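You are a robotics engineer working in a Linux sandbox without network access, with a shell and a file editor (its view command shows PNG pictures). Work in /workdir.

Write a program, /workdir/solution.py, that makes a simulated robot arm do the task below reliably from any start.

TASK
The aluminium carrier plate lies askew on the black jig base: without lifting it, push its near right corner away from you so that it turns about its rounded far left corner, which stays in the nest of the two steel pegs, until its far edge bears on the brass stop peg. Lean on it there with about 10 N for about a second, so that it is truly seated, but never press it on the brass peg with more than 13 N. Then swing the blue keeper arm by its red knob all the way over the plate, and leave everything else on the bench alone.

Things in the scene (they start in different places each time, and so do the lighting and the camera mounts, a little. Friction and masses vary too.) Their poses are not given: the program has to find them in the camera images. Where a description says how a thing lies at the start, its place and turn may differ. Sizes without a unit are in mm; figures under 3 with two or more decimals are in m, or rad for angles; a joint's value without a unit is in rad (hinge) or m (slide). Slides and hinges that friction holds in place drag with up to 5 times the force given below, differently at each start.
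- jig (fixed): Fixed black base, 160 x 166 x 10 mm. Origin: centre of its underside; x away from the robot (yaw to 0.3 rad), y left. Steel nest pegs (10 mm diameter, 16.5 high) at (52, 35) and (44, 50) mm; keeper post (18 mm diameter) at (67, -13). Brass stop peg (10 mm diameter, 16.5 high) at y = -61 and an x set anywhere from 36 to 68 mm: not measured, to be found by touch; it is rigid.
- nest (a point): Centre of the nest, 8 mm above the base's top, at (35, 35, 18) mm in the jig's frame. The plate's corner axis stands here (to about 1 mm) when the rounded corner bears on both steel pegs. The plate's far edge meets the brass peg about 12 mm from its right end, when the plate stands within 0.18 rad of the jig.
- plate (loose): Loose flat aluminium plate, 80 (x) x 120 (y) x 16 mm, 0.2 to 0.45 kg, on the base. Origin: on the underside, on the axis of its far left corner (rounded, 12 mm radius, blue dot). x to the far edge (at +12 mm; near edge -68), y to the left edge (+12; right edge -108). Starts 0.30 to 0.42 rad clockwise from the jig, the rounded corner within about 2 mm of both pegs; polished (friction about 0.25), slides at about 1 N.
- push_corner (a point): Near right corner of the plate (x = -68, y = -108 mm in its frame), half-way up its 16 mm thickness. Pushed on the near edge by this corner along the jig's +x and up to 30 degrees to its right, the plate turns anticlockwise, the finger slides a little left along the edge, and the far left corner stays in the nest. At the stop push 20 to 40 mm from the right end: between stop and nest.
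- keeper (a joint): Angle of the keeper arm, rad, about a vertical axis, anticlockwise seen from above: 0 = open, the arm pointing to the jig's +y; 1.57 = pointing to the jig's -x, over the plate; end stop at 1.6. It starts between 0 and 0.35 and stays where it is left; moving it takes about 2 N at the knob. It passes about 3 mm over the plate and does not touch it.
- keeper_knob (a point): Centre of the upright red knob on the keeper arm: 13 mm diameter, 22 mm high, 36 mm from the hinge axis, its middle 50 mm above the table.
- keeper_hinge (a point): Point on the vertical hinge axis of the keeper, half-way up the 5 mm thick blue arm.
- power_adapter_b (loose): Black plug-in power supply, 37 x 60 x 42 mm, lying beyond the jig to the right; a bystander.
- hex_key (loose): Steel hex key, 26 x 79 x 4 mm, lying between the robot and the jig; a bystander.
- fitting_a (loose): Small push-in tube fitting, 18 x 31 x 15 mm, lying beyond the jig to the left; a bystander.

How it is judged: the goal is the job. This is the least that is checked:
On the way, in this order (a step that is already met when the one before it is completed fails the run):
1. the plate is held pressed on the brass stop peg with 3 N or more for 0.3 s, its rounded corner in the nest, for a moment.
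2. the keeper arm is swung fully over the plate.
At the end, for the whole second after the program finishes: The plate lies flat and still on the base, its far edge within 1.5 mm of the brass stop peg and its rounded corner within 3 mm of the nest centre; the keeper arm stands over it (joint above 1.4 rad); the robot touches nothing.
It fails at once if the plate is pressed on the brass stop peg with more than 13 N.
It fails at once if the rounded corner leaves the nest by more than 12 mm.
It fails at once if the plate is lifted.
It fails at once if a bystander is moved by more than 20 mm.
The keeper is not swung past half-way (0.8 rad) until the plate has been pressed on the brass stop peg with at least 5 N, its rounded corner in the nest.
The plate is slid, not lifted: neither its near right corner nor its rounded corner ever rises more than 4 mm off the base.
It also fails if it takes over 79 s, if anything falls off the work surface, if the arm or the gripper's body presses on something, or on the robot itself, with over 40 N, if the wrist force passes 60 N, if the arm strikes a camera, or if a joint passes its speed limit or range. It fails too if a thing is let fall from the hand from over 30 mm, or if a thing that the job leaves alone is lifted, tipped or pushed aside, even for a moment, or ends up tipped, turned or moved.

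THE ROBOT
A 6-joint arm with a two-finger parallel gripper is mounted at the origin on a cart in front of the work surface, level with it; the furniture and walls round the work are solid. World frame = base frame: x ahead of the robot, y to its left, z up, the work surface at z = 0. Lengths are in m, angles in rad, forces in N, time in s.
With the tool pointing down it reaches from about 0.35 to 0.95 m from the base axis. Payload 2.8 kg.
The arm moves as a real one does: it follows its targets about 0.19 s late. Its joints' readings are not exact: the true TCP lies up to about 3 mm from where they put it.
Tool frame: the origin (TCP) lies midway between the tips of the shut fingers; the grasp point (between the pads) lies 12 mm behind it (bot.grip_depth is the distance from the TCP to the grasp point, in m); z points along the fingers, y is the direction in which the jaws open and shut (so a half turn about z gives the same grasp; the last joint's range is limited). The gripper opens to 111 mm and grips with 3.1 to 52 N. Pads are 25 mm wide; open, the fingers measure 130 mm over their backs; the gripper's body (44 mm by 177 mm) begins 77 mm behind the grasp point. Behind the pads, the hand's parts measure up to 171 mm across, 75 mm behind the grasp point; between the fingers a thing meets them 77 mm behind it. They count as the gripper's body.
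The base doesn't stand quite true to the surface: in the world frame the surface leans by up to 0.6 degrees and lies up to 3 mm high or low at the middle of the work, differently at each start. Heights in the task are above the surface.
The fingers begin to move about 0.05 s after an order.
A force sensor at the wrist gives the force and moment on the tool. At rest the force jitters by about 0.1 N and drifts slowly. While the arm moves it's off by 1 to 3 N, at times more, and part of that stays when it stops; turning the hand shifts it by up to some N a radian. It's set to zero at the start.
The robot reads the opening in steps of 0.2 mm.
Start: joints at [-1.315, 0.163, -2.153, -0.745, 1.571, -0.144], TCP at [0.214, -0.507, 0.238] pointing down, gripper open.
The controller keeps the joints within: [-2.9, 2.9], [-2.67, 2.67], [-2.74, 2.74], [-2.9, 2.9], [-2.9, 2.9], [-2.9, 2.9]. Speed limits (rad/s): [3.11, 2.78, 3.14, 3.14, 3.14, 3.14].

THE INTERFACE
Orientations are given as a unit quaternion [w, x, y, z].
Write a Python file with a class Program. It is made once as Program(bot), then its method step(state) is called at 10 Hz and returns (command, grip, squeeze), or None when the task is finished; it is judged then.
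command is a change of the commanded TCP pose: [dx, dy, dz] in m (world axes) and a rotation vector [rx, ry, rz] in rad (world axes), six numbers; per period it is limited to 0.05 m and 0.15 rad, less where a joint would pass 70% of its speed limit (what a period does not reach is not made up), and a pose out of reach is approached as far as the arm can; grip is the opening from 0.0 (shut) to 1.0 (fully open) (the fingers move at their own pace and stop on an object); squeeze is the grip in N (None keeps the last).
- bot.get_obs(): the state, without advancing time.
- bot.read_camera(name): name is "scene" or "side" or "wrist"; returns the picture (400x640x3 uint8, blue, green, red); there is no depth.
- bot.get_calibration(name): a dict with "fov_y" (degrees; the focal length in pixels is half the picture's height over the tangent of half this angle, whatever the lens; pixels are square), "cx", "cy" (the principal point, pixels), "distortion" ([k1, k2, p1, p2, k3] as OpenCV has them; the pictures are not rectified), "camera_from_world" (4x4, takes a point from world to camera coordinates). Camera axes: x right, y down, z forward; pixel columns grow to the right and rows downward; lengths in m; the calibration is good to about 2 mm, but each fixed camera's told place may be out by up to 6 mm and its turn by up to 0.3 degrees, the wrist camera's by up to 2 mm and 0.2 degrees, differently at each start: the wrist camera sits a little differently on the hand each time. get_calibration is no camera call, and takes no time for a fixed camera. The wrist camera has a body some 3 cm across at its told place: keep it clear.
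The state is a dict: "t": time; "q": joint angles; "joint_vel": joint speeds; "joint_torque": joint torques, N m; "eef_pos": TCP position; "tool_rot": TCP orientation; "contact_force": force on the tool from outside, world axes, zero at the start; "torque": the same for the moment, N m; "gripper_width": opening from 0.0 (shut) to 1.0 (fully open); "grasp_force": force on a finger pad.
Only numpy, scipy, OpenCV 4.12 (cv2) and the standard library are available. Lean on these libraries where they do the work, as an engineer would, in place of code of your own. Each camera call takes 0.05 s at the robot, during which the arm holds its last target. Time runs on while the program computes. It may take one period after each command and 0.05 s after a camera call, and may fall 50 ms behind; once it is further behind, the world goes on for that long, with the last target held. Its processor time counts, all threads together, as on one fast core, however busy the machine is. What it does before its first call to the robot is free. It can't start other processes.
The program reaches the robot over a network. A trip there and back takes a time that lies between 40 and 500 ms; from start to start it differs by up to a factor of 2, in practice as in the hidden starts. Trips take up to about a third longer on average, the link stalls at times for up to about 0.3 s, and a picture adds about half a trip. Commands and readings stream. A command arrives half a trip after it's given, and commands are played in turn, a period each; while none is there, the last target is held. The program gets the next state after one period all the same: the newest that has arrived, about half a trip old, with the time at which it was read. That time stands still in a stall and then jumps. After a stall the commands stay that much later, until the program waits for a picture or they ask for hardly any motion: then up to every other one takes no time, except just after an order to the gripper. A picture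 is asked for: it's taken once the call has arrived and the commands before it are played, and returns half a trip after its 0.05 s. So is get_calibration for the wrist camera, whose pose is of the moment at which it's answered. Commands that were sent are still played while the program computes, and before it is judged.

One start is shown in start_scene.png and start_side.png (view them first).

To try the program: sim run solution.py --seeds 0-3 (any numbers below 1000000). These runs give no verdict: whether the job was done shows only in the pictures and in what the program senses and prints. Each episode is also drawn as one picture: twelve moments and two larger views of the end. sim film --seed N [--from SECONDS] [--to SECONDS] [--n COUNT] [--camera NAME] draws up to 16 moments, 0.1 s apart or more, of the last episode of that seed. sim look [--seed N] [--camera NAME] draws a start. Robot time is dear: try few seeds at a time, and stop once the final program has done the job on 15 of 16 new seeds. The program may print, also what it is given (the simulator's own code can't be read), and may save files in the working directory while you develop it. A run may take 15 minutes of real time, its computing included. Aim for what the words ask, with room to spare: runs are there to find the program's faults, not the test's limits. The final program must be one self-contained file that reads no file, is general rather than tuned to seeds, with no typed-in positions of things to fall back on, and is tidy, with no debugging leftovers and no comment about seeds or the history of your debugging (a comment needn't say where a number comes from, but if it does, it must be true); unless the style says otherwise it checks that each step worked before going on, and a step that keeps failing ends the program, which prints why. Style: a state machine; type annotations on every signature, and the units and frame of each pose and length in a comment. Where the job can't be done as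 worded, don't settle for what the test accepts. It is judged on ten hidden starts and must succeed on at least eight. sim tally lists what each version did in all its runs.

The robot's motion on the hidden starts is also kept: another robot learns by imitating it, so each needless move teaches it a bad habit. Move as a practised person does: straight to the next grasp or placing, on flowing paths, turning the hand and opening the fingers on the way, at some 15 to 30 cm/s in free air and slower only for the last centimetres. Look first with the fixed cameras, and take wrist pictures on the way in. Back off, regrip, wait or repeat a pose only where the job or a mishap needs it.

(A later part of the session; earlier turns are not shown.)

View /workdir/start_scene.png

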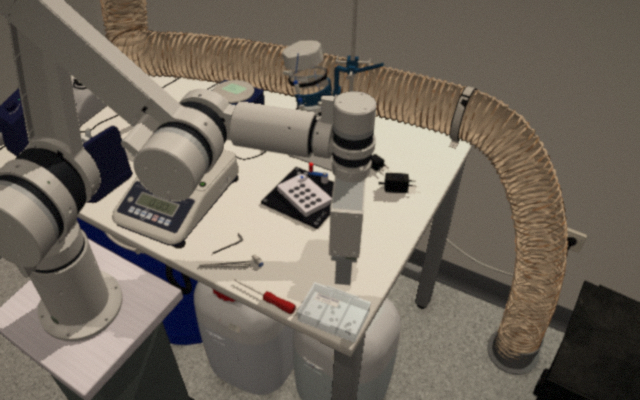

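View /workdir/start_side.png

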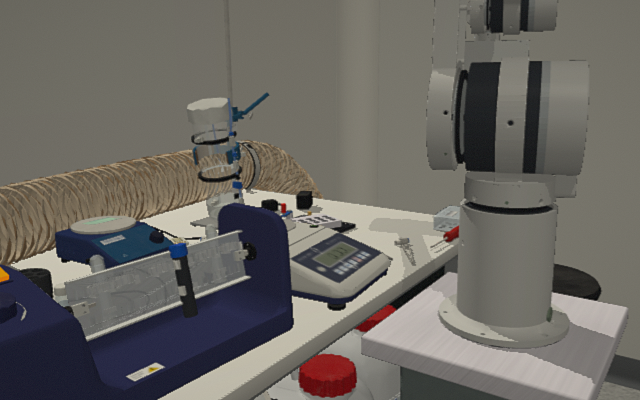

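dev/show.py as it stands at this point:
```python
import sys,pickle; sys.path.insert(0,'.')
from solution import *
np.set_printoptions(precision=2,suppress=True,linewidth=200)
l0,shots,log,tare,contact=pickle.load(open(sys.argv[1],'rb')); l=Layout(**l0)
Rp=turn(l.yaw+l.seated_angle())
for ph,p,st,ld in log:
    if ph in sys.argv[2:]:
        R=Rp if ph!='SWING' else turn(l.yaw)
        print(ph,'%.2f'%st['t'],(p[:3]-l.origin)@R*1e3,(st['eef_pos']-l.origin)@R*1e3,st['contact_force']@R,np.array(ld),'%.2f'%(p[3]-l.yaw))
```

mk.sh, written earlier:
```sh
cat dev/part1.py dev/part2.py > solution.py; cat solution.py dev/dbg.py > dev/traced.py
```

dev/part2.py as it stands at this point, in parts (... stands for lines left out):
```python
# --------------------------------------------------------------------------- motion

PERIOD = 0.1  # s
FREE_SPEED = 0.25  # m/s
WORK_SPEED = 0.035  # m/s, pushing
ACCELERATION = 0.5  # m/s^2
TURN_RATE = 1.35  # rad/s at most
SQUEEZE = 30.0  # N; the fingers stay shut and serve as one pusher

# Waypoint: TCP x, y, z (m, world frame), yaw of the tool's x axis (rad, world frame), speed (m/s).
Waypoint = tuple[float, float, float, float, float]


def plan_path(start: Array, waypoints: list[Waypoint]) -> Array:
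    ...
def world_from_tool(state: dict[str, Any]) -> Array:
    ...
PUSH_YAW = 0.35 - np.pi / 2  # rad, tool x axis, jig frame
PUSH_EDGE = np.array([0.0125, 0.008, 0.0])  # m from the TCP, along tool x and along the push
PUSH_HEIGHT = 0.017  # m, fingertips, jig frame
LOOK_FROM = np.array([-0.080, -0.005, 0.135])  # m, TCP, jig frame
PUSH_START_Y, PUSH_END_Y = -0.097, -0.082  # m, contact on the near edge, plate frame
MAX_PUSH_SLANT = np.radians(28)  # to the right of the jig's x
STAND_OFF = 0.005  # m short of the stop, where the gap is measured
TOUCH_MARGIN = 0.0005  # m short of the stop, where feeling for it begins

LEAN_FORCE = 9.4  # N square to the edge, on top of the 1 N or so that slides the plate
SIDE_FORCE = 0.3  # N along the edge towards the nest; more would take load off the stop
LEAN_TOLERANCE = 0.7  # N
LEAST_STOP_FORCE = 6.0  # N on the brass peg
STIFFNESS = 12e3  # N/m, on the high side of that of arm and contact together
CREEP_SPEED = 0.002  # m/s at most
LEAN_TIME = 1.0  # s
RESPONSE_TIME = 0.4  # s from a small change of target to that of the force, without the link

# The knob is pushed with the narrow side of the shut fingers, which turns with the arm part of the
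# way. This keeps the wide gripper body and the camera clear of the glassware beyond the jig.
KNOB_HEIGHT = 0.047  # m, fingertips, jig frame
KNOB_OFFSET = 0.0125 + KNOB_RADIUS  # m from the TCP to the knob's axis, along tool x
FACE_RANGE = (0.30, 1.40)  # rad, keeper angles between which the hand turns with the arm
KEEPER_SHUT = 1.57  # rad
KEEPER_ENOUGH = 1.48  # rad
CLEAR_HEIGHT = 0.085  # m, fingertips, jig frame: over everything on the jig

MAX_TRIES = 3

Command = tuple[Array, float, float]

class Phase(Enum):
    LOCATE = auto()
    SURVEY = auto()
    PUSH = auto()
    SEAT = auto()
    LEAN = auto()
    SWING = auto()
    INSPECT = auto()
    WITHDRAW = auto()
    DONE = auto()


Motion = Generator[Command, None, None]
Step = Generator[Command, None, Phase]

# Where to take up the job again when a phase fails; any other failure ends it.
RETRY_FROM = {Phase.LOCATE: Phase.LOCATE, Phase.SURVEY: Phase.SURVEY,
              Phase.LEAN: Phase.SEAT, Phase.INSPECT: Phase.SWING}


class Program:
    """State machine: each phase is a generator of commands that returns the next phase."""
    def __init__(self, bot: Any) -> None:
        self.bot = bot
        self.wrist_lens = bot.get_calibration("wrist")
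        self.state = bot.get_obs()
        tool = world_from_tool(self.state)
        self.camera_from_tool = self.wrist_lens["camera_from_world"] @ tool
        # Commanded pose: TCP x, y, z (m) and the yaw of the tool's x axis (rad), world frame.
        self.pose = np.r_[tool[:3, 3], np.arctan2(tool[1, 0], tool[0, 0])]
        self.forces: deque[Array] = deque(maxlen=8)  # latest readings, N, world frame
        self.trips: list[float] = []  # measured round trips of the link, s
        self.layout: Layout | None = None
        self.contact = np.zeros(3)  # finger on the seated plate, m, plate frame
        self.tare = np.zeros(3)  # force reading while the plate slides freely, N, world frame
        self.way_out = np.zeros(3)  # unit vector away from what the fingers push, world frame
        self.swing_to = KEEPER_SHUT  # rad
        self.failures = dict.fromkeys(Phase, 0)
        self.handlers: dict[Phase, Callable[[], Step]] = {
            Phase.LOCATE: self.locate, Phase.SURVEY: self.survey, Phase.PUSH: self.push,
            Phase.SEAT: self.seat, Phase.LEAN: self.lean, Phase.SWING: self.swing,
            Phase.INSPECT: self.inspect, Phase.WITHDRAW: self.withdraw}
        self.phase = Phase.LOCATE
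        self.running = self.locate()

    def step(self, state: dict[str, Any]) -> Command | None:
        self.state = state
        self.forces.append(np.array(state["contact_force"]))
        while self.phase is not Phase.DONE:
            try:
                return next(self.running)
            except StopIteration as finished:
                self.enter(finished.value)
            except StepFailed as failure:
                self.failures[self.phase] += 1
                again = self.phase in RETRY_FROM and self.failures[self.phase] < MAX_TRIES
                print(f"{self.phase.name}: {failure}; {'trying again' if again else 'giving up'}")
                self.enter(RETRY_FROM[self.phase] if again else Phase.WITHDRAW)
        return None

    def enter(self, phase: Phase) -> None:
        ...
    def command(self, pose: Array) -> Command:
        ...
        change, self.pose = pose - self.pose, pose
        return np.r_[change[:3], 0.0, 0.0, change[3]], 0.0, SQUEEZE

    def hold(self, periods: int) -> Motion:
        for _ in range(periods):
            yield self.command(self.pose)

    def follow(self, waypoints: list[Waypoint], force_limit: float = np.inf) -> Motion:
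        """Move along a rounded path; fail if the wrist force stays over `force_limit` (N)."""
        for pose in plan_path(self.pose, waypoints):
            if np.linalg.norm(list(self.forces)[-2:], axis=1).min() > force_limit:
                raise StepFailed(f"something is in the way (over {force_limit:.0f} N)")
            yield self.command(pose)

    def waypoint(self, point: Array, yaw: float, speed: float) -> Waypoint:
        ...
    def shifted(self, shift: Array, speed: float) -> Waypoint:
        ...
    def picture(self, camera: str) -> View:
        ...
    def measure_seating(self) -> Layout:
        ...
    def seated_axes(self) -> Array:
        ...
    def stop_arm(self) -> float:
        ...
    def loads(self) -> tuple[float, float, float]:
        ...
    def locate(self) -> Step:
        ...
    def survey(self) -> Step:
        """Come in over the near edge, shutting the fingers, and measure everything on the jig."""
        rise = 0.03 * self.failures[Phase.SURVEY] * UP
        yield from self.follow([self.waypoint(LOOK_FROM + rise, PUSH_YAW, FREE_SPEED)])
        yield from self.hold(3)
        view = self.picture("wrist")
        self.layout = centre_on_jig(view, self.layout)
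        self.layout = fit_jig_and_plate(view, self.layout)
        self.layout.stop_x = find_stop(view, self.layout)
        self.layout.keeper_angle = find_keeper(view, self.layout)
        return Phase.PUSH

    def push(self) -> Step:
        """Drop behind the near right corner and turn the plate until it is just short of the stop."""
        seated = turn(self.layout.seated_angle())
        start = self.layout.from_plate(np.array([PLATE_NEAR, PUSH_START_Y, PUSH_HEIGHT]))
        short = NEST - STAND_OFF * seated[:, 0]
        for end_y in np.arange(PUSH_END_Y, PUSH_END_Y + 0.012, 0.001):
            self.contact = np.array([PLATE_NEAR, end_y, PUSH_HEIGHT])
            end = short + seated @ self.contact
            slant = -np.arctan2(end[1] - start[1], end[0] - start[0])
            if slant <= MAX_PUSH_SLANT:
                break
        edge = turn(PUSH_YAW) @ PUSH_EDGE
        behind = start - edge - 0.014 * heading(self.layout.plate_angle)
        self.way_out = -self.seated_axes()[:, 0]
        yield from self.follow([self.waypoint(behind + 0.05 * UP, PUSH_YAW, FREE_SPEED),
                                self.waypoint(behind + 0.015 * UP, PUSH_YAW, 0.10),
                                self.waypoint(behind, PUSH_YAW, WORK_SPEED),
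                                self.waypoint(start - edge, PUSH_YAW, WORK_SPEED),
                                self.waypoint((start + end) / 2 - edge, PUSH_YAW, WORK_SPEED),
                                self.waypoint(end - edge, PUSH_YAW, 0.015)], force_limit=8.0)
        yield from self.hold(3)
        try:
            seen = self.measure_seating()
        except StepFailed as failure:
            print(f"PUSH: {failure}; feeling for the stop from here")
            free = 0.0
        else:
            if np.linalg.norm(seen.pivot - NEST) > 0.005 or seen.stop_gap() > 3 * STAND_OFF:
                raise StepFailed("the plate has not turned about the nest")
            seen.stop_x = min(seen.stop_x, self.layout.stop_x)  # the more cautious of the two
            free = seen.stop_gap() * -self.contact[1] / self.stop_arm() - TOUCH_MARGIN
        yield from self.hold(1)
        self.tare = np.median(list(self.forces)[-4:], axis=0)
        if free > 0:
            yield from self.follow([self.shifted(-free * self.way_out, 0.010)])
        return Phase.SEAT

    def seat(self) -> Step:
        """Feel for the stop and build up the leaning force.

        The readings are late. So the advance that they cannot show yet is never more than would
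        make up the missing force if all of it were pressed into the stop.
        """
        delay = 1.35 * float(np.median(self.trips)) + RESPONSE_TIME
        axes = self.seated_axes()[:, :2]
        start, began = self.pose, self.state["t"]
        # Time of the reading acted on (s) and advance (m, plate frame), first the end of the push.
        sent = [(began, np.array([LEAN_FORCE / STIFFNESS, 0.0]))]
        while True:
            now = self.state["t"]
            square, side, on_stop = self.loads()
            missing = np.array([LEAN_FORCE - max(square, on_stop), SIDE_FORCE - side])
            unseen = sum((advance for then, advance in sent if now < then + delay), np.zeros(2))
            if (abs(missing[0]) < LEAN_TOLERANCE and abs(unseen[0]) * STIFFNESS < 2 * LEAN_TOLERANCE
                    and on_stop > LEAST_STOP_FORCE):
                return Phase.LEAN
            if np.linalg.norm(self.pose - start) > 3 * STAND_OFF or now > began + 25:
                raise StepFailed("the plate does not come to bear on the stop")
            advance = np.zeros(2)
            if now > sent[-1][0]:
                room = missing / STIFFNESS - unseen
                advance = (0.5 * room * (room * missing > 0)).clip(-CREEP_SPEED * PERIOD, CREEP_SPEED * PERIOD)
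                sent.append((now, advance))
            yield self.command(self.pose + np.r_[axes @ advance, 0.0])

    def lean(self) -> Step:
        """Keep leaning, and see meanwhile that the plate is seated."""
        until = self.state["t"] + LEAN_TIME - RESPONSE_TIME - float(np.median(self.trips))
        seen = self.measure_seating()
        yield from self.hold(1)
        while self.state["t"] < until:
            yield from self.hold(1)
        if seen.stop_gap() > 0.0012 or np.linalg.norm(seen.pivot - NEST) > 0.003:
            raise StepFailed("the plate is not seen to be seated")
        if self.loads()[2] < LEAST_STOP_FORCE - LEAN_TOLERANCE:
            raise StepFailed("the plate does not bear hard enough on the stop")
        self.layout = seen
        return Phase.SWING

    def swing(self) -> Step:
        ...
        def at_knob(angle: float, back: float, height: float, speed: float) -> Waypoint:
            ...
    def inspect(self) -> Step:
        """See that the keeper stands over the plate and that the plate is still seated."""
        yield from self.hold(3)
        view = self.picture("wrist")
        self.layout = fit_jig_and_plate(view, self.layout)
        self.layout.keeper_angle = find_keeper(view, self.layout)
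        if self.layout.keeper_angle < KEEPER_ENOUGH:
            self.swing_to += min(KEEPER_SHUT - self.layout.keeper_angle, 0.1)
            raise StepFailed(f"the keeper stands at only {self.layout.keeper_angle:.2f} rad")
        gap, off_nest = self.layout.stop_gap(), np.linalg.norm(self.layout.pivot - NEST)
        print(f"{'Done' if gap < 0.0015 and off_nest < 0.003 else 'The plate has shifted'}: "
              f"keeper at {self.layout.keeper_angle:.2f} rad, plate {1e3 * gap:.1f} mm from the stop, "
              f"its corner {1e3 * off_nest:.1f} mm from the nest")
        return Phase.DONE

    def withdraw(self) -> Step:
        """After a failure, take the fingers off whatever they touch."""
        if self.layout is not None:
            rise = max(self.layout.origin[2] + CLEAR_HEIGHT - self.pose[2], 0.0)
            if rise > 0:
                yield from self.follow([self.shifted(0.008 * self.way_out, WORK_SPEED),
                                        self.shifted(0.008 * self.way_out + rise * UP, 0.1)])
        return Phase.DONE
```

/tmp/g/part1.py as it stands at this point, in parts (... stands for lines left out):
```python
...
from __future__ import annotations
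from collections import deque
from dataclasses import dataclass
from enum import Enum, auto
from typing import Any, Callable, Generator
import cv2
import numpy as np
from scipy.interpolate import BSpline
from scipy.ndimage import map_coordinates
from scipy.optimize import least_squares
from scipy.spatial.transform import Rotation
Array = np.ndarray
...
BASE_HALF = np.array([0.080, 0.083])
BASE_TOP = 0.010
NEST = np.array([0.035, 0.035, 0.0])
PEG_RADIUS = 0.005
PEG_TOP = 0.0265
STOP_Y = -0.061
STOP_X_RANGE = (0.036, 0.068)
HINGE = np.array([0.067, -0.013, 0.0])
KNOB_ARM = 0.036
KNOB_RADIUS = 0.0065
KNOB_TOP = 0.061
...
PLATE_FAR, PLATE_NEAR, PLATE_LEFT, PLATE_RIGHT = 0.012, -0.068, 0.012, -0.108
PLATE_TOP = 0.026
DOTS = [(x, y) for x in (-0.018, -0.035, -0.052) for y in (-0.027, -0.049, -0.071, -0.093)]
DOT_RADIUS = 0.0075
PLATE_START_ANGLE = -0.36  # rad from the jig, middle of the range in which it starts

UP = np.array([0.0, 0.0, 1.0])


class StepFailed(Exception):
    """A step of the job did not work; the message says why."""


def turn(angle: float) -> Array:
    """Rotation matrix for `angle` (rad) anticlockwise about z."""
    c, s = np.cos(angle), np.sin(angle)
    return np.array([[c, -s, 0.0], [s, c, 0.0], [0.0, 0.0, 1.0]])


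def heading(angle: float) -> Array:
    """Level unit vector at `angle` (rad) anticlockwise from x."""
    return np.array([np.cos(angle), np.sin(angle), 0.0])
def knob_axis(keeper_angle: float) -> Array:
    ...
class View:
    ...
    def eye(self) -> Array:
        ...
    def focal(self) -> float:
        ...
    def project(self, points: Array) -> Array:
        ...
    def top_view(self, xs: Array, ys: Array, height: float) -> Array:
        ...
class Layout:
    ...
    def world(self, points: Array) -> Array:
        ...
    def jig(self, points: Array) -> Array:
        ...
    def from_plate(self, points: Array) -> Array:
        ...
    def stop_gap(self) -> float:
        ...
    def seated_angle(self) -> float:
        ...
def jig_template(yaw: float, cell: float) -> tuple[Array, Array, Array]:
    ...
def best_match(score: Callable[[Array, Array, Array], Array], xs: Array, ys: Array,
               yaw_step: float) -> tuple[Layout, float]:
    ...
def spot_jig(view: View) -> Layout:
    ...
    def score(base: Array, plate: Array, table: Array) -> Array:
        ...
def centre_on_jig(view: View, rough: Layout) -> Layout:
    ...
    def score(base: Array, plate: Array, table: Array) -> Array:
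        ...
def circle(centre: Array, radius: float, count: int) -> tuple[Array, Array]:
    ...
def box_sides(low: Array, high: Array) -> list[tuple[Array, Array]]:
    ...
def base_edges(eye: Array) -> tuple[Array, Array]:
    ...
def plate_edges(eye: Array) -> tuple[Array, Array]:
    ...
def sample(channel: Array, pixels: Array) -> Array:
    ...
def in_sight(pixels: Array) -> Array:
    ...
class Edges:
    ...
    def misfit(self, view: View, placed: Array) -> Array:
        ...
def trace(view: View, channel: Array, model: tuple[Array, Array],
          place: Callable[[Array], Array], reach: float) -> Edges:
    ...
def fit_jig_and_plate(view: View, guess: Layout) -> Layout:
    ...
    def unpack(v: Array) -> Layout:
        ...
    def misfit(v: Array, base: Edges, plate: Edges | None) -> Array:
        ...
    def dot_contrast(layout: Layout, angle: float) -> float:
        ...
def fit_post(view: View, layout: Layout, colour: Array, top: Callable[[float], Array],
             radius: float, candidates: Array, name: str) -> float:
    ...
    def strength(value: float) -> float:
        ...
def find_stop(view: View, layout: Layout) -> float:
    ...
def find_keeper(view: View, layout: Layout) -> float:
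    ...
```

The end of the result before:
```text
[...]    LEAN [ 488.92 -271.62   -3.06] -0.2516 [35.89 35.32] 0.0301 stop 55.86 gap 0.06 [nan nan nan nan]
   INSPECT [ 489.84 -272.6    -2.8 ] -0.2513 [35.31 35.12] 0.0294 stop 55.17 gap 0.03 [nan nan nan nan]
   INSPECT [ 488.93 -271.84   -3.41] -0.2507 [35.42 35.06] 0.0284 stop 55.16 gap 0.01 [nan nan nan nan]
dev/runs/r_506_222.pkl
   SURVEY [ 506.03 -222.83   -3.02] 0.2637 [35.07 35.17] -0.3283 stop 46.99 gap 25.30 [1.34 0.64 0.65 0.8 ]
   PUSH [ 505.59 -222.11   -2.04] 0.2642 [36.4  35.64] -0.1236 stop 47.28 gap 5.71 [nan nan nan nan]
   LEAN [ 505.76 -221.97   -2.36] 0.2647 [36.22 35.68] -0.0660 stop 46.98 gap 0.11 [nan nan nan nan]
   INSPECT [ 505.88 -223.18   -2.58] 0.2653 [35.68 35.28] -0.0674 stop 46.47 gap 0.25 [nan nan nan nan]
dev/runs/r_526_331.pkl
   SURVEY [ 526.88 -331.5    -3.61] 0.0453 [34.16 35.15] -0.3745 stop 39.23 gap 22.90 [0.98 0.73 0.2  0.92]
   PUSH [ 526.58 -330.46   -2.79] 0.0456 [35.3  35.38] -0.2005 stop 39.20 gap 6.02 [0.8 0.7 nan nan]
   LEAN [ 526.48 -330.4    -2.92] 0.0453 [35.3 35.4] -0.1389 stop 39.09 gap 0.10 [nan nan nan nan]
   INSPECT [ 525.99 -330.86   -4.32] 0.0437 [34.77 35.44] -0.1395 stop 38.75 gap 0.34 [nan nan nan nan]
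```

```bash
cd /workdir; python3 - <<'E'
s=open('dev/part2.py').read()
def rep(a,b,n=1):
    global s
    assert s.count(a)==n,(a,s.count(a))
    s=s.replace(a,b)
def between(a,b,new):
    global s
    i=s.index(a);j=s.index(b,i); s=s[:i]+new+s[j:]
between("LEAN_FORCE = ","STIFFNESS =",'''LEAN_FORCE = 9.0  # N square to the edge, on top of the 1 N or so that slides the plate
LEAN_TOLERANCE = 0.8  # N either way; the approach aims at the top of this band
SIDE_FORCE_RANGE = (-1.0, 1.2)  # N along the edge, to the left: less unloads the nest, more the stop
LEAST_STOP_FORCE = 6.0  # N on the brass peg
''')
between("            missing = np.array([LEAN","                return Phase.LEAN",'''            load = max(square, on_stop)
            missing = np.array([LEAN_FORCE + LEAN_TOLERANCE - load, np.clip(side, *SIDE_FORCE_RANGE) - side])
            unseen = sum((advance for then, advance in sent if now < then + delay), np.zeros(2))
            if abs(load - LEAN_FORCE) < LEAN_TOLERANCE and on_stop > LEAST_STOP_FORCE:
''')
rep("LEAST_STOP_FORCE - LEAN_TOLERANCE:","LEAST_STOP_FORCE - 1.0:")
rep("    def follow(self",'''    def settle(self) -> Motion:
        """Hold until the readings show the arm at rest on its target, for 1.5 s at most."""
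        for _ in range(15):
            before = self.state
            yield from self.hold(1)
            moved = np.linalg.norm(self.state["eef_pos"] - before["eef_pos"])
            if (moved < REST_SPEED * (self.state["t"] - before["t"])
                    and np.linalg.norm(self.state["eef_pos"] - self.pose[:3]) < ARRIVED):
                return

    def follow(self''')
rep("SQUEEZE = 30","REST_SPEED = 0.012  # m/s, below which the arm has as good as stopped\nARRIVED = 0.002  # m from the target\nSQUEEZE = 30")
rep("self.hold(3)","self.settle()",4)
rep("force_limit=8.0","force_limit=10.0")
rep("            free = seen.stop_gap() * -self.contact[1] / self.stop_arm() - TOUCH_MARGIN\n",'''            lag = max(float((self.state["eef_pos"] - self.pose[:3]) @ self.way_out), 0.0)
            free = seen.stop_gap() * -self.contact[1] / self.stop_arm() - lag - TOUCH_MARGIN
''')
rep("KEEPER_SHUT = 1.57  # rad","KEEPER_SHUT = 1.58  # rad, just short of the end stop")
rep("KEEPER_ENOUGH = 1.48","KEEPER_ENOUGH = 1.47")
between("# Where to take up the job","class Program",'''# Phases that are simply run again when they fail.
REPEATABLE = (Phase.LOCATE, Phase.SURVEY, Phase.LEAN, Phase.INSPECT)


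''')
between("                again = ","        return None",'''                again = self.phase in REPEATABLE and self.failures[self.phase] < MAX_TRIES
                print(f"{self.phase.name}: {failure}; {'trying again' if again else 'giving up'}")
                self.enter((failure.resume or self.phase) if again else Phase.WITHDRAW)
''')
rep('''not seen to be seated")''','''not seen to be seated", Phase.SEAT)''')
rep('''hard enough on the stop")''','''hard enough on the stop", Phase.SEAT)''')
rep('''{self.layout.keeper_angle:.2f} rad")
''','''{self.layout.keeper_angle:.2f} rad", Phase.SWING)
        self.layout.stop_x = find_stop(view, self.layout)
''')
between("        print(f\"{'Done'","        return Phase.DONE",'''        if gap > 0.0015 or off_nest > 0.003:
            raise StepFailed("the plate is no longer seated")
        print(f"Done: keeper at {self.layout.keeper_angle:.2f} rad, plate {1e3 * gap:.1f} mm from the stop, "
              f"its corner {1e3 * off_nest:.1f} mm from the nest")
''')
rep("deque(maxlen=8)","deque(maxlen=4)"); rep("np.median(list(self.forces)[-4:], axis=0)","np.median(self.forces, axis=0)")
open('dev/part2.py','w').write(s)
s=open('dev/part1.py').read()
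rep('''the message says why."""
''','''the message says why."""

    def __init__(self, reason: str, resume: Phase | None = None) -> None:
        super().__init__(reason)
        self.resume = resume  # phase that may put it right, if not the one that failed
''')
open('dev/part1.py','w').write(s)
d=open('dev/dbg.py').read().replace(",'q6 ",",'t>8.5N %.1f'%(.1*(-(raw[:i+14]@Rp)[:,0]>8.5).sum()+.25),'q6 ")
open('dev/dbg.py','w').write(d)
E
rm dev/runs/*; sh dev/mk.sh; sim run dev/traced.py --seeds 2,5,9,15,34,35
```

```text
seed 2: ran (23.98 s, 0.25 s of it while the program computed)
  peaks (forces smoothed over 0.04 s; joint_speed as a share of its limit): {'wrist_N': 17.18, 'joint_speed': 0.47}
  printed:
    survey [ 0.4884 -0.2729 -0.0039] yaw -0.252 ang -0.352 stop 55.9 keeper 0.04 [34.5 34.6]
    PUSH t=6.0 gap 8.24 pivot [35.9 35.3] ang -0.053 stop 56.1  dO [0.5 1.2 0.9]
    LEAN t=10.2 gap 0.09 pivot [35.8 35.4] ang 0.030 stop 55.8  dO [0.7 1.3 0.7]
    INSPECT: the keeper stands at only 1.40 rad; trying again
    Done: keeper at 1.64 rad, plate -0.0 mm from the stop, its corner 0.4 mm from the nest
    trips [0.08 0.09 0.09 0.1  0.14 0.12] seat steps 32 tare [-1.3 -0.5  0.3] lean [8.9 1.  6.6] raw [-10.3  -1.6   5.6] max [8.9 1.2 6.6] release max [8.9 1.  6.7] contact -80 knob F 16.7 minFz -1.7 t>8.5N 1.7 q6 2.54
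seed 5: ran (18.04 s, 0.38 s of it while the program computed)
  peaks (forces smoothed over 0.04 s; joint_speed as a share of its limit): {'wrist_N': 11.68, 'joint_speed': 0.47}
  printed:
    survey [ 0.497  -0.3338 -0.0052] yaw -0.136 ang -0.341 stop 38.2 keeper 0.06 [34.5 34.4]
    PUSH t=5.0 gap 5.96 pivot [35.8 35.6] ang -0.211 stop 38.6  dO [-0.1  1.   0.9]
    LEAN t=9.6 gap 0.04 pivot [36.  35.5] ang -0.152 stop 38.5  dO [-0.1  1.1  0.7]
    Done: keeper at 1.62 rad, plate 0.2 mm from the stop, its corner 0.3 mm from the nest
    trips [0.07 0.08 0.09 0.08 0.12] seat steps 38 tare [-1.  -0.3  0.2] lean [8.9 0.6 7.3] raw [-10.   -0.9   6.1] max [8.9 0.8 7.3] release max [8.9 0.6 7.4] contact -82 knob F 7.9 minFz -1.4 t>8.5N 1.7 q6 2.37
seed 9: ran (34.23 s, 0.23 s of it while the program computed)
  peaks (forces smoothed over 0.04 s; joint_speed as a share of its limit): {'wrist_N': 13.82, 'joint_speed': 0.23}
  printed:
    survey [ 0.4416 -0.4028 -0.003 ] yaw 0.161 ang -0.361 stop 60.1 keeper -0.01 [35.7 34.7]
    PUSH t=5.5 gap 8.59 pivot [35.9 35.8] ang -0.015 stop 60.1  dO [0.3 1.3 1.1]
    SEAT: the plate does not come to bear on the stop; giving up
seed 15: ran (24.83 s, 0.2 s of it while the program computed)
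  peaks (forces smoothed over 0.04 s; joint_speed as a share of its limit): {'wrist_N': 16.37, 'joint_speed': 0.47}
  printed:
    survey [ 0.4484 -0.188  -0.003 ] yaw -0.279 ang -0.326 stop 54.8 keeper 0.28 [34.7 34.7]
    PUSH t=6.1 gap 5.23 pivot [35.6 35.3] ang -0.032 stop 54.8  dO [0.5 0.5 0.6]
    LEAN t=10.4 gap 0.17 pivot [35.7 35.4] ang 0.020 stop 54.8  dO [0.4 0.6 0.6]
    INSPECT: the keeper stands at only 1.45 rad; trying again
    Done: keeper at 1.61 rad, plate 0.2 mm from the stop, its corner 0.2 mm from the nest
    trips [0.11 0.12 0.12 0.17 0.12 0.12] seat steps 34 tare [-1.7 -0.7 -0.1] lean [8.5 0.6 6.7] raw [-10.3  -1.2   6.5] max [8.5 1.1 6.7] release max [8.6 1.1 6.7] contact -81 knob F 16.6 minFz -1.1 t>8.5N 2.0 q6 2.65
seed 34: ran (18.47 s, 0.23 s of it while the program computed)
  peaks (forces smoothed over 0.04 s; joint_speed as a share of its limit): {'wrist_N': 9.88, 'joint_speed': 0.47}
  printed:
    survey [ 0.4844 -0.3272 -0.0057] yaw -0.294 ang -0.355 stop 58.0 keeper 0.04 [35.1 34.9]
    PUSH t=5.8 gap 7.07 pivot [35.9 35.5] ang -0.020 stop 58.0  dO [0.8 1.  1.2]
    LEAN t=9.4 gap 0.20 pivot [35.9 35.5] ang 0.049 stop 57.8  dO [0.8 1.1 1.1]
    Done: keeper at 1.55 rad, plate 0.3 mm from the stop, its corner 0.5 mm from the nest
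    trips [0.09 0.11 0.09 0.1  0.12] seat steps 27 tare [-1.1 -0.5  0.2] lean [8.4 0.4 6.5] raw [-9.5 -0.9  3.2] max [8.4 0.5 6.5] release max [8.3 0.3 6.6] contact -78 knob F 10.1 minFz -1.1 t>8.5N 1.2 q6 2.51
seed 35: ran (18.73 s, 0.28 s of it while the program computed)
  peaks (forces smoothed over 0.04 s; joint_speed as a share of its limit): {'wrist_N': 10.12, 'joint_speed': 0.48}
  printed:
    survey [ 0.5364 -0.3696 -0.0044] yaw 0.263 ang -0.321 stop 39.6 keeper 0.04 [35.2 35.2]
    PUSH t=5.0 gap 7.49 pivot [35.8 35.6] ang -0.213 stop 40.0  dO [-0.4  0.4  1.2]
    LEAN t=9.7 gap 0.00 pivot [35.8 35.5] ang -0.136 stop 39.8  dO [-0.4  0.5  1. ]
    Done: keeper at 1.60 rad, plate 0.1 mm from the stop, its corner 0.3 mm from the nest
    trips [0.09 0.09 0.11 0.09 0.14] seat steps 38 tare [-1.1 -0.5  0.1] lean [ 8.6 -0.7  7.9] raw [-9.7  0.1  2.8] max [8.6 0.1 7.9] release max [ 8.7 -0.3  8. ] contact -82 knob F 5.6 minFz -1.6 t>8.5N 1.9 q6 1.99
seed 2 drawn, picture: /workdir/pics/film_18_2.png
seed 5 drawn, picture: /workdir/pics/film_18_5.png
seed 9 drawn, picture: /workdir/pics/film_18_9.png
seed 15 drawn, picture: /workdir/pics/film_18_15.png
seed 34 drawn, picture: /workdir/pics/film_18_34.png
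seed 35 drawn, picture: /workdir/pics/film_18_35.png
6 run
```

```bash
cd /workdir; python3 dev/show.py dev/runs/r_441*.pkl SEAT | awk 'NR<60&&NR%2==0||NR%10==0'; echo; python3 dev/show.py dev/runs/r_448*.pkl SWING | sed -n 26,66p | cut -c1-100; echo;  python3 dev/show.py dev/runs/r_488*.pkl SWING | sed -n 40,66p| cut -c1-100
```

```text
SEAT 6.50 [-39.98 -35.1   17.  ] [-41.41 -35.42  17.36] [-0.88 -0.48 -0.22] [-0.25  0.15 -0.3 ] -1.22
SEAT 6.70 [-39.95 -35.1   17.  ] [-40.19 -35.53  17.61] [-1.51 -0.82 -0.41] [-0.1   0.28 -0.27] -1.22
SEAT 6.89 [-39.95 -35.1   17.  ] [-40.05 -35.54  17.6 ] [-1.78 -0.84 -0.56] [ 0.07  0.31 -0.16] -1.22
SEAT 7.09 [-39.55 -35.1   17.  ] [-40.01 -35.56  17.63] [-1.94 -0.63 -0.34] [ 0.2   0.27 -0.03] -1.22
SEAT 7.29 [-39.23 -35.1   17.  ] [-39.99 -35.6   17.62] [-1.46 -0.67 -0.46] [-0.18  0.36 -0.4 ] -1.22
SEAT 7.49 [-39.16 -35.1   17.  ] [-39.78 -35.66  17.6 ] [-2.22 -1.01 -0.44] [0.2  0.19 0.02] -1.22
SEAT 7.69 [-38.97 -35.1   17.  ] [-39.15 -35.53  17.66] [-3.4  -1.64 -0.18] [1.43 0.96 0.45] -1.22
SEAT 7.90 [-38.7 -35.1  17. ] [-39.21 -35.57  17.64] [-3.42 -0.87  0.11] [1.78 0.61 0.98] -1.22
SEAT 8.09 [-38.56 -35.1   17.  ] [-39.18 -35.62  17.64] [-3.89 -0.46  0.49] [2.02 0.14 1.49] -1.22
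SEAT 8.29 [-38.42 -35.1   17.  ] [-39.17 -35.68  17.58] [-4.04  0.25  1.46] [ 2.25 -0.58  2.17] -1.22
SEAT 8.49 [-38.41 -35.1   17.  ] [-38.92 -35.65  17.59] [-9.09 -1.05  1.42] [7.15 0.57 5.23] -1.22
SEAT 8.69 [-38.39 -35.1   17.  ] [-38.93 -35.65  17.59] [-9.09 -0.49  1.64] [7.53 0.07 5.88] -1.22
SEAT 8.89 [-38.29 -35.1   17.  ] [-38.92 -35.66  17.6 ] [-9.13 -0.41  1.74] [7.46 0.04 5.85] -1.22
SEAT 9.09 [-38.22 -35.1   17.  ] [-38.91 -35.69  17.6 ] [-9.19 -0.21  1.49] [ 7.35 -0.1   5.86] -1.22
SEAT 9.29 [-38.21 -35.1   17.  ] [-38.9  -35.69  17.59] [-9.29  0.31  2.06] [ 7.48 -0.61  6.31] -1.22
SEAT 9.50 [-38.14 -35.1   17.  ] [-38.9  -35.68  17.57] [-9.54  0.25  1.94] [ 7.63 -0.63  6.45] -1.22
SEAT 9.69 [-38.07 -35.1   17.  ] [-38.91 -35.68  17.58] [-9.28  0.38  2.06] [ 7.56 -0.8   6.51] -1.22
SEAT 9.90 [-38.04 -35.1   17.  ] [-38.87 -35.7   17.6 ] [-9.31  0.69  2.44] [ 7.69 -1.05  6.79] -1.22
SEAT 10.09 [-38.   -35.09  17.  ] [-38.89 -35.7   17.55] [-9.56  0.84  2.18] [ 7.75 -1.18  6.93] -1.22
SEAT 10.30 [-37.94 -35.07  17.  ] [-38.9  -35.73  17.57] [-9.52  0.91  2.39] [ 7.86 -1.38  7.15] -1.22
SEAT 10.49 [-37.9  -35.06  17.  ] [-38.89 -35.7   17.53] [-9.45  1.2   2.37] [ 7.79 -1.63  7.27] -1.22
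SEAT 10.69 [-37.87 -35.05  17.  ] [-38.87 -35.71  17.56] [-9.95  0.95  2.42] [ 8.19 -1.5   7.49] -1.22
SEAT 10.89 [-37.81 -35.02  17.  ] [-38.89 -35.75  17.56] [-9.72  1.4   2.59] [ 7.88 -1.82  7.47] -1.22
SEAT 11.10 [-37.76 -35.01  17.  ] [-38.86 -35.73  17.57] [-9.6   1.27  2.34] [ 7.84 -1.66  7.34] -1.22
SEAT 11.29 [-37.73 -34.99  17.  ] [-38.86 -35.73  17.56] [-9.76  1.25  2.6 ] [ 8.02 -1.71  7.5 ] -1.22
SEAT 11.49 [-37.69 -34.96  17.  ] [-38.88 -35.73  17.54] [-9.9   1.59  2.67] [ 8.09 -1.96  7.73] -1.22
SEAT 11.69 [-37.83 -34.96  17.  ] [-38.73 -35.7   17.6 ] [-13.24  -0.31   2.44] [11.64 -0.12  9.25] -1.22
SEAT 11.89 [-37.87 -34.96  17.  ] [-38.74 -35.67  17.57] [-13.3   -0.3    2.46] [11.62 -0.17  9.27] -1.22
SEAT 12.09 [-37.87 -34.96  17.  ] [-38.73 -35.68  17.58] [-13.48  -0.2    2.27] [11.66 -0.1   9.26] -1.22
SEAT 12.29 [-37.93 -34.96  17.  ] [-38.74 -35.68  17.57] [-13.35  -0.23   2.18] [11.54 -0.11  9.16] -1.22
SEAT 13.29 [-38.16 -34.96  17.  ] [-38.77 -35.7   17.58] [-13.4   -0.12   2.44] [11.72 -0.19  9.36] -1.22
SEAT 14.29 [-38.37 -34.96  17.  ] [-38.76 -35.69  17.57] [-13.31  -0.44   2.3 ] [11.67  0.01  9.18] -1.22
SEAT 15.30 [-38.58 -34.96  17.  ] [-38.75 -35.67  17.59] [-13.26  -0.48   2.46] [11.55 -0.03  9.12] -1.22
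SEAT 16.30 [-38.78 -34.96  17.  ] [-38.76 -35.72  17.59] [-13.18  -0.02   2.18] [11.39 -0.25  9.15] -1.22
SEAT 17.29 [-39.   -34.96  17.  ] [-38.75 -35.67  17.55] [-13.25  -0.52   2.37] [11.65 -0.13  9.26] -1.22
SEAT 18.30 [-39.22 -34.96  17.  ] [-38.76 -35.64  17.53] [-13.42  -0.46   2.42] [11.71 -0.06  9.26] -1.22
SEAT 19.30 [-39.43 -34.96  17.  ] [-38.77 -35.69  17.56] [-13.26  -0.47   2.59] [11.54  0.07  9.04] -1.22
SEAT 20.29 [-39.64 -34.96  17.  ] [-38.74 -35.64  17.55] [-13.3   -0.48   2.57] [11.59 -0.01  9.13] -1.22
SEAT 21.30 [-39.85 -34.96  17.  ] [-38.76 -35.67  17.56] [-13.23  -0.22   2.62] [11.56 -0.12  9.19] -1.22
SEAT 22.29 [-40.05 -34.96  17.  ] [-38.74 -35.69  17.59] [-13.38  -0.68   2.43] [11.52 -0.04  9.1 ] -1.22
SEAT 23.29 [-40.27 -34.96  17.  ] [-38.73 -35.7   17.61] [-13.13  -0.52   2.51] [11.54  0.09  9.02] -1.22
SEAT 24.30 [-40.49 -34.96  17.  ] [-38.73 -35.71  17.6 ] [-13.41  -0.53   2.47] [11.79  0.14  9.19] -1.22
SEAT 25.29 [-40.71 -34.96  17.  ] [-38.75 -35.68  17.59] [-13.36  -0.3    2.32] [11.67 -0.13  9.28] -1.22
SEAT 26.29 [-40.93 -34.96  17.  ] [-38.75 -35.68  17.57] [-13.29  -0.53   2.33] [11.68  0.09  9.14] -1.22
SEAT 27.29 [-41.17 -34.96  17.  ] [-38.76 -35.74  17.64] [-13.57  -0.73   2.38] [11.82  0.15  9.21] -1.22
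SEAT 28.29 [-41.4  -34.96  17.  ] [-38.76 -35.68  17.55] [-13.66  -0.78   2.12] [11.82  0.25  9.13] -1.22
SEAT 29.29 [-41.65 -34.96  17.  ] [-38.78 -35.72  17.59] [-13.85  -0.7    2.2 ] [11.92  0.24  9.22] -1.22
SEAT 30.30 [-41.9  -34.96  17.  ] [-38.77 -35.73  17.61] [-13.69  -1.01   2.48] [12.01  0.46  9.14] -1.22
SEAT 31.29 [-42.17 -34.96  17.  ] [-38.77 -35.71  17.58] [-13.86  -1.06   2.26] [12.13  0.58  9.16] -1.22

SWING 13.10 [88.16 31.53 49.11] [79.57 23.5  83.43] [-0.31 -1.09  0.68] [-1.68  0.46 -1.73] -2.84
SWING 13.20 [84.95 30.61 47.6 ] [83.26 26.63 73.06] [-0.37  0.67  1.31] [-1.32 -0.47 -0.78] -2.84
SWING 13.29 [82.1  29.79 47.6 ] [85.54 28.09 64.03] [ 0.71 -0.28  0.17] [-1.84 -0.86 -0.94] -2.84
SWING 13.39 [79.73 29.1  47.6 ] [86.47 29.36 55.56] [-0.66 -0.05 -1.07] [-1.69 -0.5  -1.06] -2.84
SWING 13.49 [77.57 28.51 47.6 ] [86.65 29.77 50.65] [-0.12  0.09 -0.75] [-1.28 -0.7  -0.58] -2.84
SWING 13.60 [75.41 28.07 47.6 ] [87.92 29.53 50.63] [ 0.6  -0.59  0.05] [-1.9  -0.41 -1.3 ] -2.83
SWING 13.70 [72.96 28.03 47.6 ] [84.84 30.12 49.8 ] [ 0.23 -1.43 -0.98] [-2.05  0.35 -1.97] -2.79
SWING 13.80 [69.75 28.26 47.6 ] [81.1  30.82 48.4 ] [-0.01 -0.57  0.71] [-1.74  0.33 -1.7 ] -2.72
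SWING 13.90 [65.53 28.3  47.6 ] [78.08 31.37 47.42] [-0.46 -0.02 -0.05] [-1.42 -0.39 -0.92] -2.61
SWING 14.00 [60.69 27.8  47.6 ] [75.11 30.79 46.47] [-0.6  -0.33  0.57] [-1.13 -0.51 -0.59] -2.49
SWING 14.10 [55.91 26.71 47.6 ] [71.93 30.15 45.56] [ 0.28 -0.12 -1.43] [-1.5  -0.45 -0.94] -2.37
SWING 14.20 [51.3  25.07 47.6 ] [69.31 30.22 45.82] [ 7.35  4.6  -4.6 ] [-5.54 -2.8  -2.68] -2.25
SWING 14.30 [46.92 22.88 47.6 ] [65.12 30.42 45.85] [ 8.92  3.93 -4.91] [-9.92 -4.7  -5.02] -2.13
SWING 14.40 [42.84 20.18 47.6 ] [60.47 30.18 45.81] [ 7.02  6.63 -4.07] [-9.79 -5.72 -4.18] -2.01
SWING 14.50 [39.15 17.04 47.6 ] [55.81 29.41 45.82] [ 5.09  7.37 -2.17] [-7.92 -7.49 -1.37] -1.89
SWING 14.59 [36.38 14.06 47.6 ] [51.5  28.17 45.77] [ 3.9   8.49 -2.08] [-6.38 -8.47  0.61] -1.79
SWING 14.69 [34.92 11.4  47.6 ] [47.05 26.38 45.74] [ 2.23 11.77  2.05] [ -5.02 -10.71   3.33] -1.74
SWING 14.80 [34.65  9.17 47.6 ] [42.46 23.91 45.66] [-0.72 12.85  4.49] [ -2.77 -12.95   6.8 ] -1.74
SWING 14.90 [34.55  7.36 47.6 ] [38.77 21.04 45.58] [-2.34 12.16  3.93] [ -0.5  -13.21   8.89] -1.74
SWING 14.99 [34.49  6.05 47.6 ] [36.25 18.41 45.44] [-1.77 12.06  3.87] [  0.04 -12.83   9.07] -1.74
SWING 15.10 [34.49  6.05 47.6 ] [34.49 15.5  45.3 ] [-2.32 11.    3.77] [  0.05 -12.26   8.67] -1.74
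SWING 15.20 [34.49  6.05 47.6 ] [33.72 13.28 45.17] [-3.5  10.79  2.  ] [  0.93 -11.65   8.99] -1.74
SWING 15.30 [34.49  6.05 47.6 ] [33.32 11.53 45.09] [-3.79  9.88  2.23] [  1.68 -11.1    9.23] -1.74
SWING 15.40 [34.49  6.05 47.6 ] [33.15 10.47 45.06] [-4.27 10.14  2.54] [  2.08 -10.79   9.35] -1.74
SWING 15.50 [34.49  6.05 47.6 ] [33.12 10.1  45.07] [-4.38  9.88  2.24] [  2.37 -10.8    9.6 ] -1.74
SWING 15.60 [34.49  6.05 47.6 ] [33.1   9.99 45.07] [-4.38 10.    2.36] [  2.42 -10.74   9.6 ] -1.74
SWING 15.70 [34.49  6.05 47.6 ] [33.05  9.99 45.01] [-4.47  9.84  2.13] [  2.47 -10.72   9.62] -1.74
SWING 15.79 [34.49  6.05 47.6 ] [33.08  9.99 45.05] [-4.77 10.    2.14] [  2.67 -10.72   9.79] -1.74
SWING 15.90 [34.49  6.05 47.6 ] [33.03  9.92 45.01] [-4.59  9.85  2.17] [  2.73 -10.73   9.84] -1.74
SWING 16.00 [34.49  6.05 47.6 ] [33.03  9.94 45.  ] [-4.63  9.88  2.36] [  2.66 -10.66   9.74] -1.74
SWING 16.09 [34.49  6.05 47.6 ] [33.05 10.   45.02] [-4.39  9.95  2.27] [  2.55 -10.71   9.69] -1.74
SWING 16.20 [34.49  6.05 47.6 ] [33.04  9.98 45.  ] [-4.86  9.87  2.27] [  2.67 -10.71   9.78] -1.74
SWING 16.29 [34.49  6.05 47.6 ] [33.04  9.95 45.01] [-4.64 10.07  2.05] [  2.79 -10.78   9.94] -1.74
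SWING 16.39 [34.49  6.05 47.6 ] [33.06  9.97 45.02] [-4.61  9.88  2.2 ] [  2.67 -10.78   9.83] -1.74
SWING 16.50 [34.49  6.05 47.6 ] [33.06  9.98 45.03] [-4.69  9.95  2.18] [  2.69 -10.71   9.81] -1.74
SWING 16.60 [34.48  7.76 47.6 ] [33.05  9.94 45.04] [-4.92  9.5   2.18] [  2.85 -10.53   9.81] -1.74
SWING 16.69 [34.46 10.12 47.6 ] [33.06  9.96 45.03] [-4.5  10.08  2.37] [  2.76 -10.6    9.78] -1.74
SWING 16.80 [34.43 12.54 47.6 ] [33.06  9.96 45.03] [-4.62 10.1   2.3 ] [  2.6  -10.89   9.85] -1.74
SWING 16.89 [34.41 15.1  47.76] [33.04  9.93 45.02] [-4.63 10.    2.11] [  2.67 -10.85   9.88] -1.74
SWING 16.99 [34.38 17.83 50.66] [33.03  9.99 44.98] [-4.35  9.87  2.49] [  2.54 -10.73   9.69] -1.74
SWING 17.09 [34.37 19.26 58.63] [33.04  9.99 45.05] [-1.22  9.12 -0.03] [  0.85 -10.24   7.92] -1.74

SWING 14.43 [43.34 21.27 47.7 ] [61.38 33.45 47.2 ] [ 4.64 10.26 -2.41] [ -7.07 -10.86   1.78] -2.02
SWING 14.53 [39.6  18.17 47.7 ] [56.52 32.59 47.17] [ 0.27 11.68 -2.02] [ -4.23 -11.38   4.5 ] -1.90
SWING 14.62 [36.69 15.13 47.7 ] [52.27 31.04 47.22] [ 2.81  8.73 -0.49] [ -3.29 -10.65   4.77] -1.80
SWING 14.72 [35.22 12.32 47.7 ] [47.77 28.3  47.48] [-0.6  12.15  2.43] [ -2.86 -10.9    5.3 ] -1.75
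SWING 14.82 [34.79 10.   47.7 ] [43.41 25.88 47.3 ] [-3.74 13.64  4.57] [  0.31 -13.49   9.74] -1.74
SWING 14.93 [34.62  8.11 47.7 ] [39.71 23.15 47.2 ] [-7.55 13.57  6.13] [  3.76 -14.34  13.18] -1.74
SWING 15.03 [34.55  6.81 47.7 ] [37.1  20.17 47.04] [-6.41 11.54  4.49] [  5.13 -13.34  13.62] -1.74
SWING 15.12 [34.55  6.81 47.7 ] [35.87 17.24 47.08] [-2.67 10.69  0.4 ] [  2.76 -11.8   10.58] -1.74
SWING 15.22 [34.55  6.81 47.7 ] [35.03 15.12 46.87] [-5.41 11.37  1.13] [  2.26 -11.7   10.09] -1.74
SWING 15.32 [34.55  6.81 47.7 ] [34.5  13.29 46.81] [-6.48 10.99  1.7 ] [  4.16 -11.92  11.82] -1.74
SWING 15.43 [34.55  6.81 47.7 ] [34.28 12.36 46.78] [-6.24 10.47  1.09] [  4.59 -11.49  11.87] -1.74
SWING 15.52 [34.55  6.81 47.7 ] [34.22 12.07 46.79] [-5.84  9.77  1.  ] [  4.3  -10.87  11.19] -1.74
SWING 15.62 [34.55  6.81 47.7 ] [34.18 11.97 46.77] [-5.93 10.    0.95] [  4.15 -10.63  10.9 ] -1.74
SWING 15.72 [34.55  6.81 47.7 ] [34.19 11.93 46.8 ] [-5.83  9.88  0.9 ] [  4.14 -10.68  10.93] -1.74
SWING 15.82 [34.55  6.81 47.7 ] [34.18 11.94 46.78] [-5.9  10.11  0.95] [  4.12 -10.74  10.96] -1.74
SWING 15.92 [34.55  6.81 47.7 ] [34.18 11.94 46.77] [-6.32 10.12  0.97] [  4.37 -10.87  11.25] -1.74
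SWING 16.02 [34.55  6.81 47.7 ] [34.19 11.92 46.81] [-6.15  9.89  0.9 ] [  4.5  -10.76  11.28] -1.74
SWING 16.12 [34.55  6.81 47.7 ] [34.18 11.93 46.78] [-5.96 10.14  0.72] [  4.31 -10.77  11.13] -1.74
SWING 16.22 [34.55  6.81 47.7 ] [34.15 11.92 46.75] [-6.08  9.97  0.98] [  4.27 -10.81  11.13] -1.74
SWING 16.32 [34.55  6.81 47.7 ] [34.21 11.9  46.79] [-5.88 10.14  0.91] [  4.24 -10.8   11.1 ] -1.74
SWING 16.43 [34.55  6.81 47.7 ] [34.17 11.91 46.77] [-5.91 10.18  1.03] [  4.15 -10.9   11.09] -1.74
SWING 16.52 [34.55  6.81 47.7 ] [34.19 11.91 46.78] [-6.08 10.09  0.9 ] [  4.25 -10.88  11.16] -1.74
SWING 16.62 [34.54  8.53 47.7 ] [34.2 11.9 46.8] [-6.16 10.15  0.8 ] [  4.38 -10.87  11.26] -1.74
SWING 16.73 [34.51 10.89 47.7 ] [34.16 11.92 46.75] [-6.12 10.01  0.78] [  4.4  -10.84  11.25] -1.74
SWING 16.79 [34.49 13.31 47.7 ] [34.16 11.91 46.77] [-5.89 10.05  0.79] [  4.26 -10.78  11.1 ] -1.74
SWING 16.79 [34.46 15.87 47.87] [34.16 11.91 46.77] [-5.89 10.05  0.79] [  4.15 -10.79  11.02] -1.74
SWING 17.02 [34.44 18.59 50.77] [34.   11.95 46.74] [-2.19  8.58  0.38] [ 2.33 -9.99  8.94] -1.74
```

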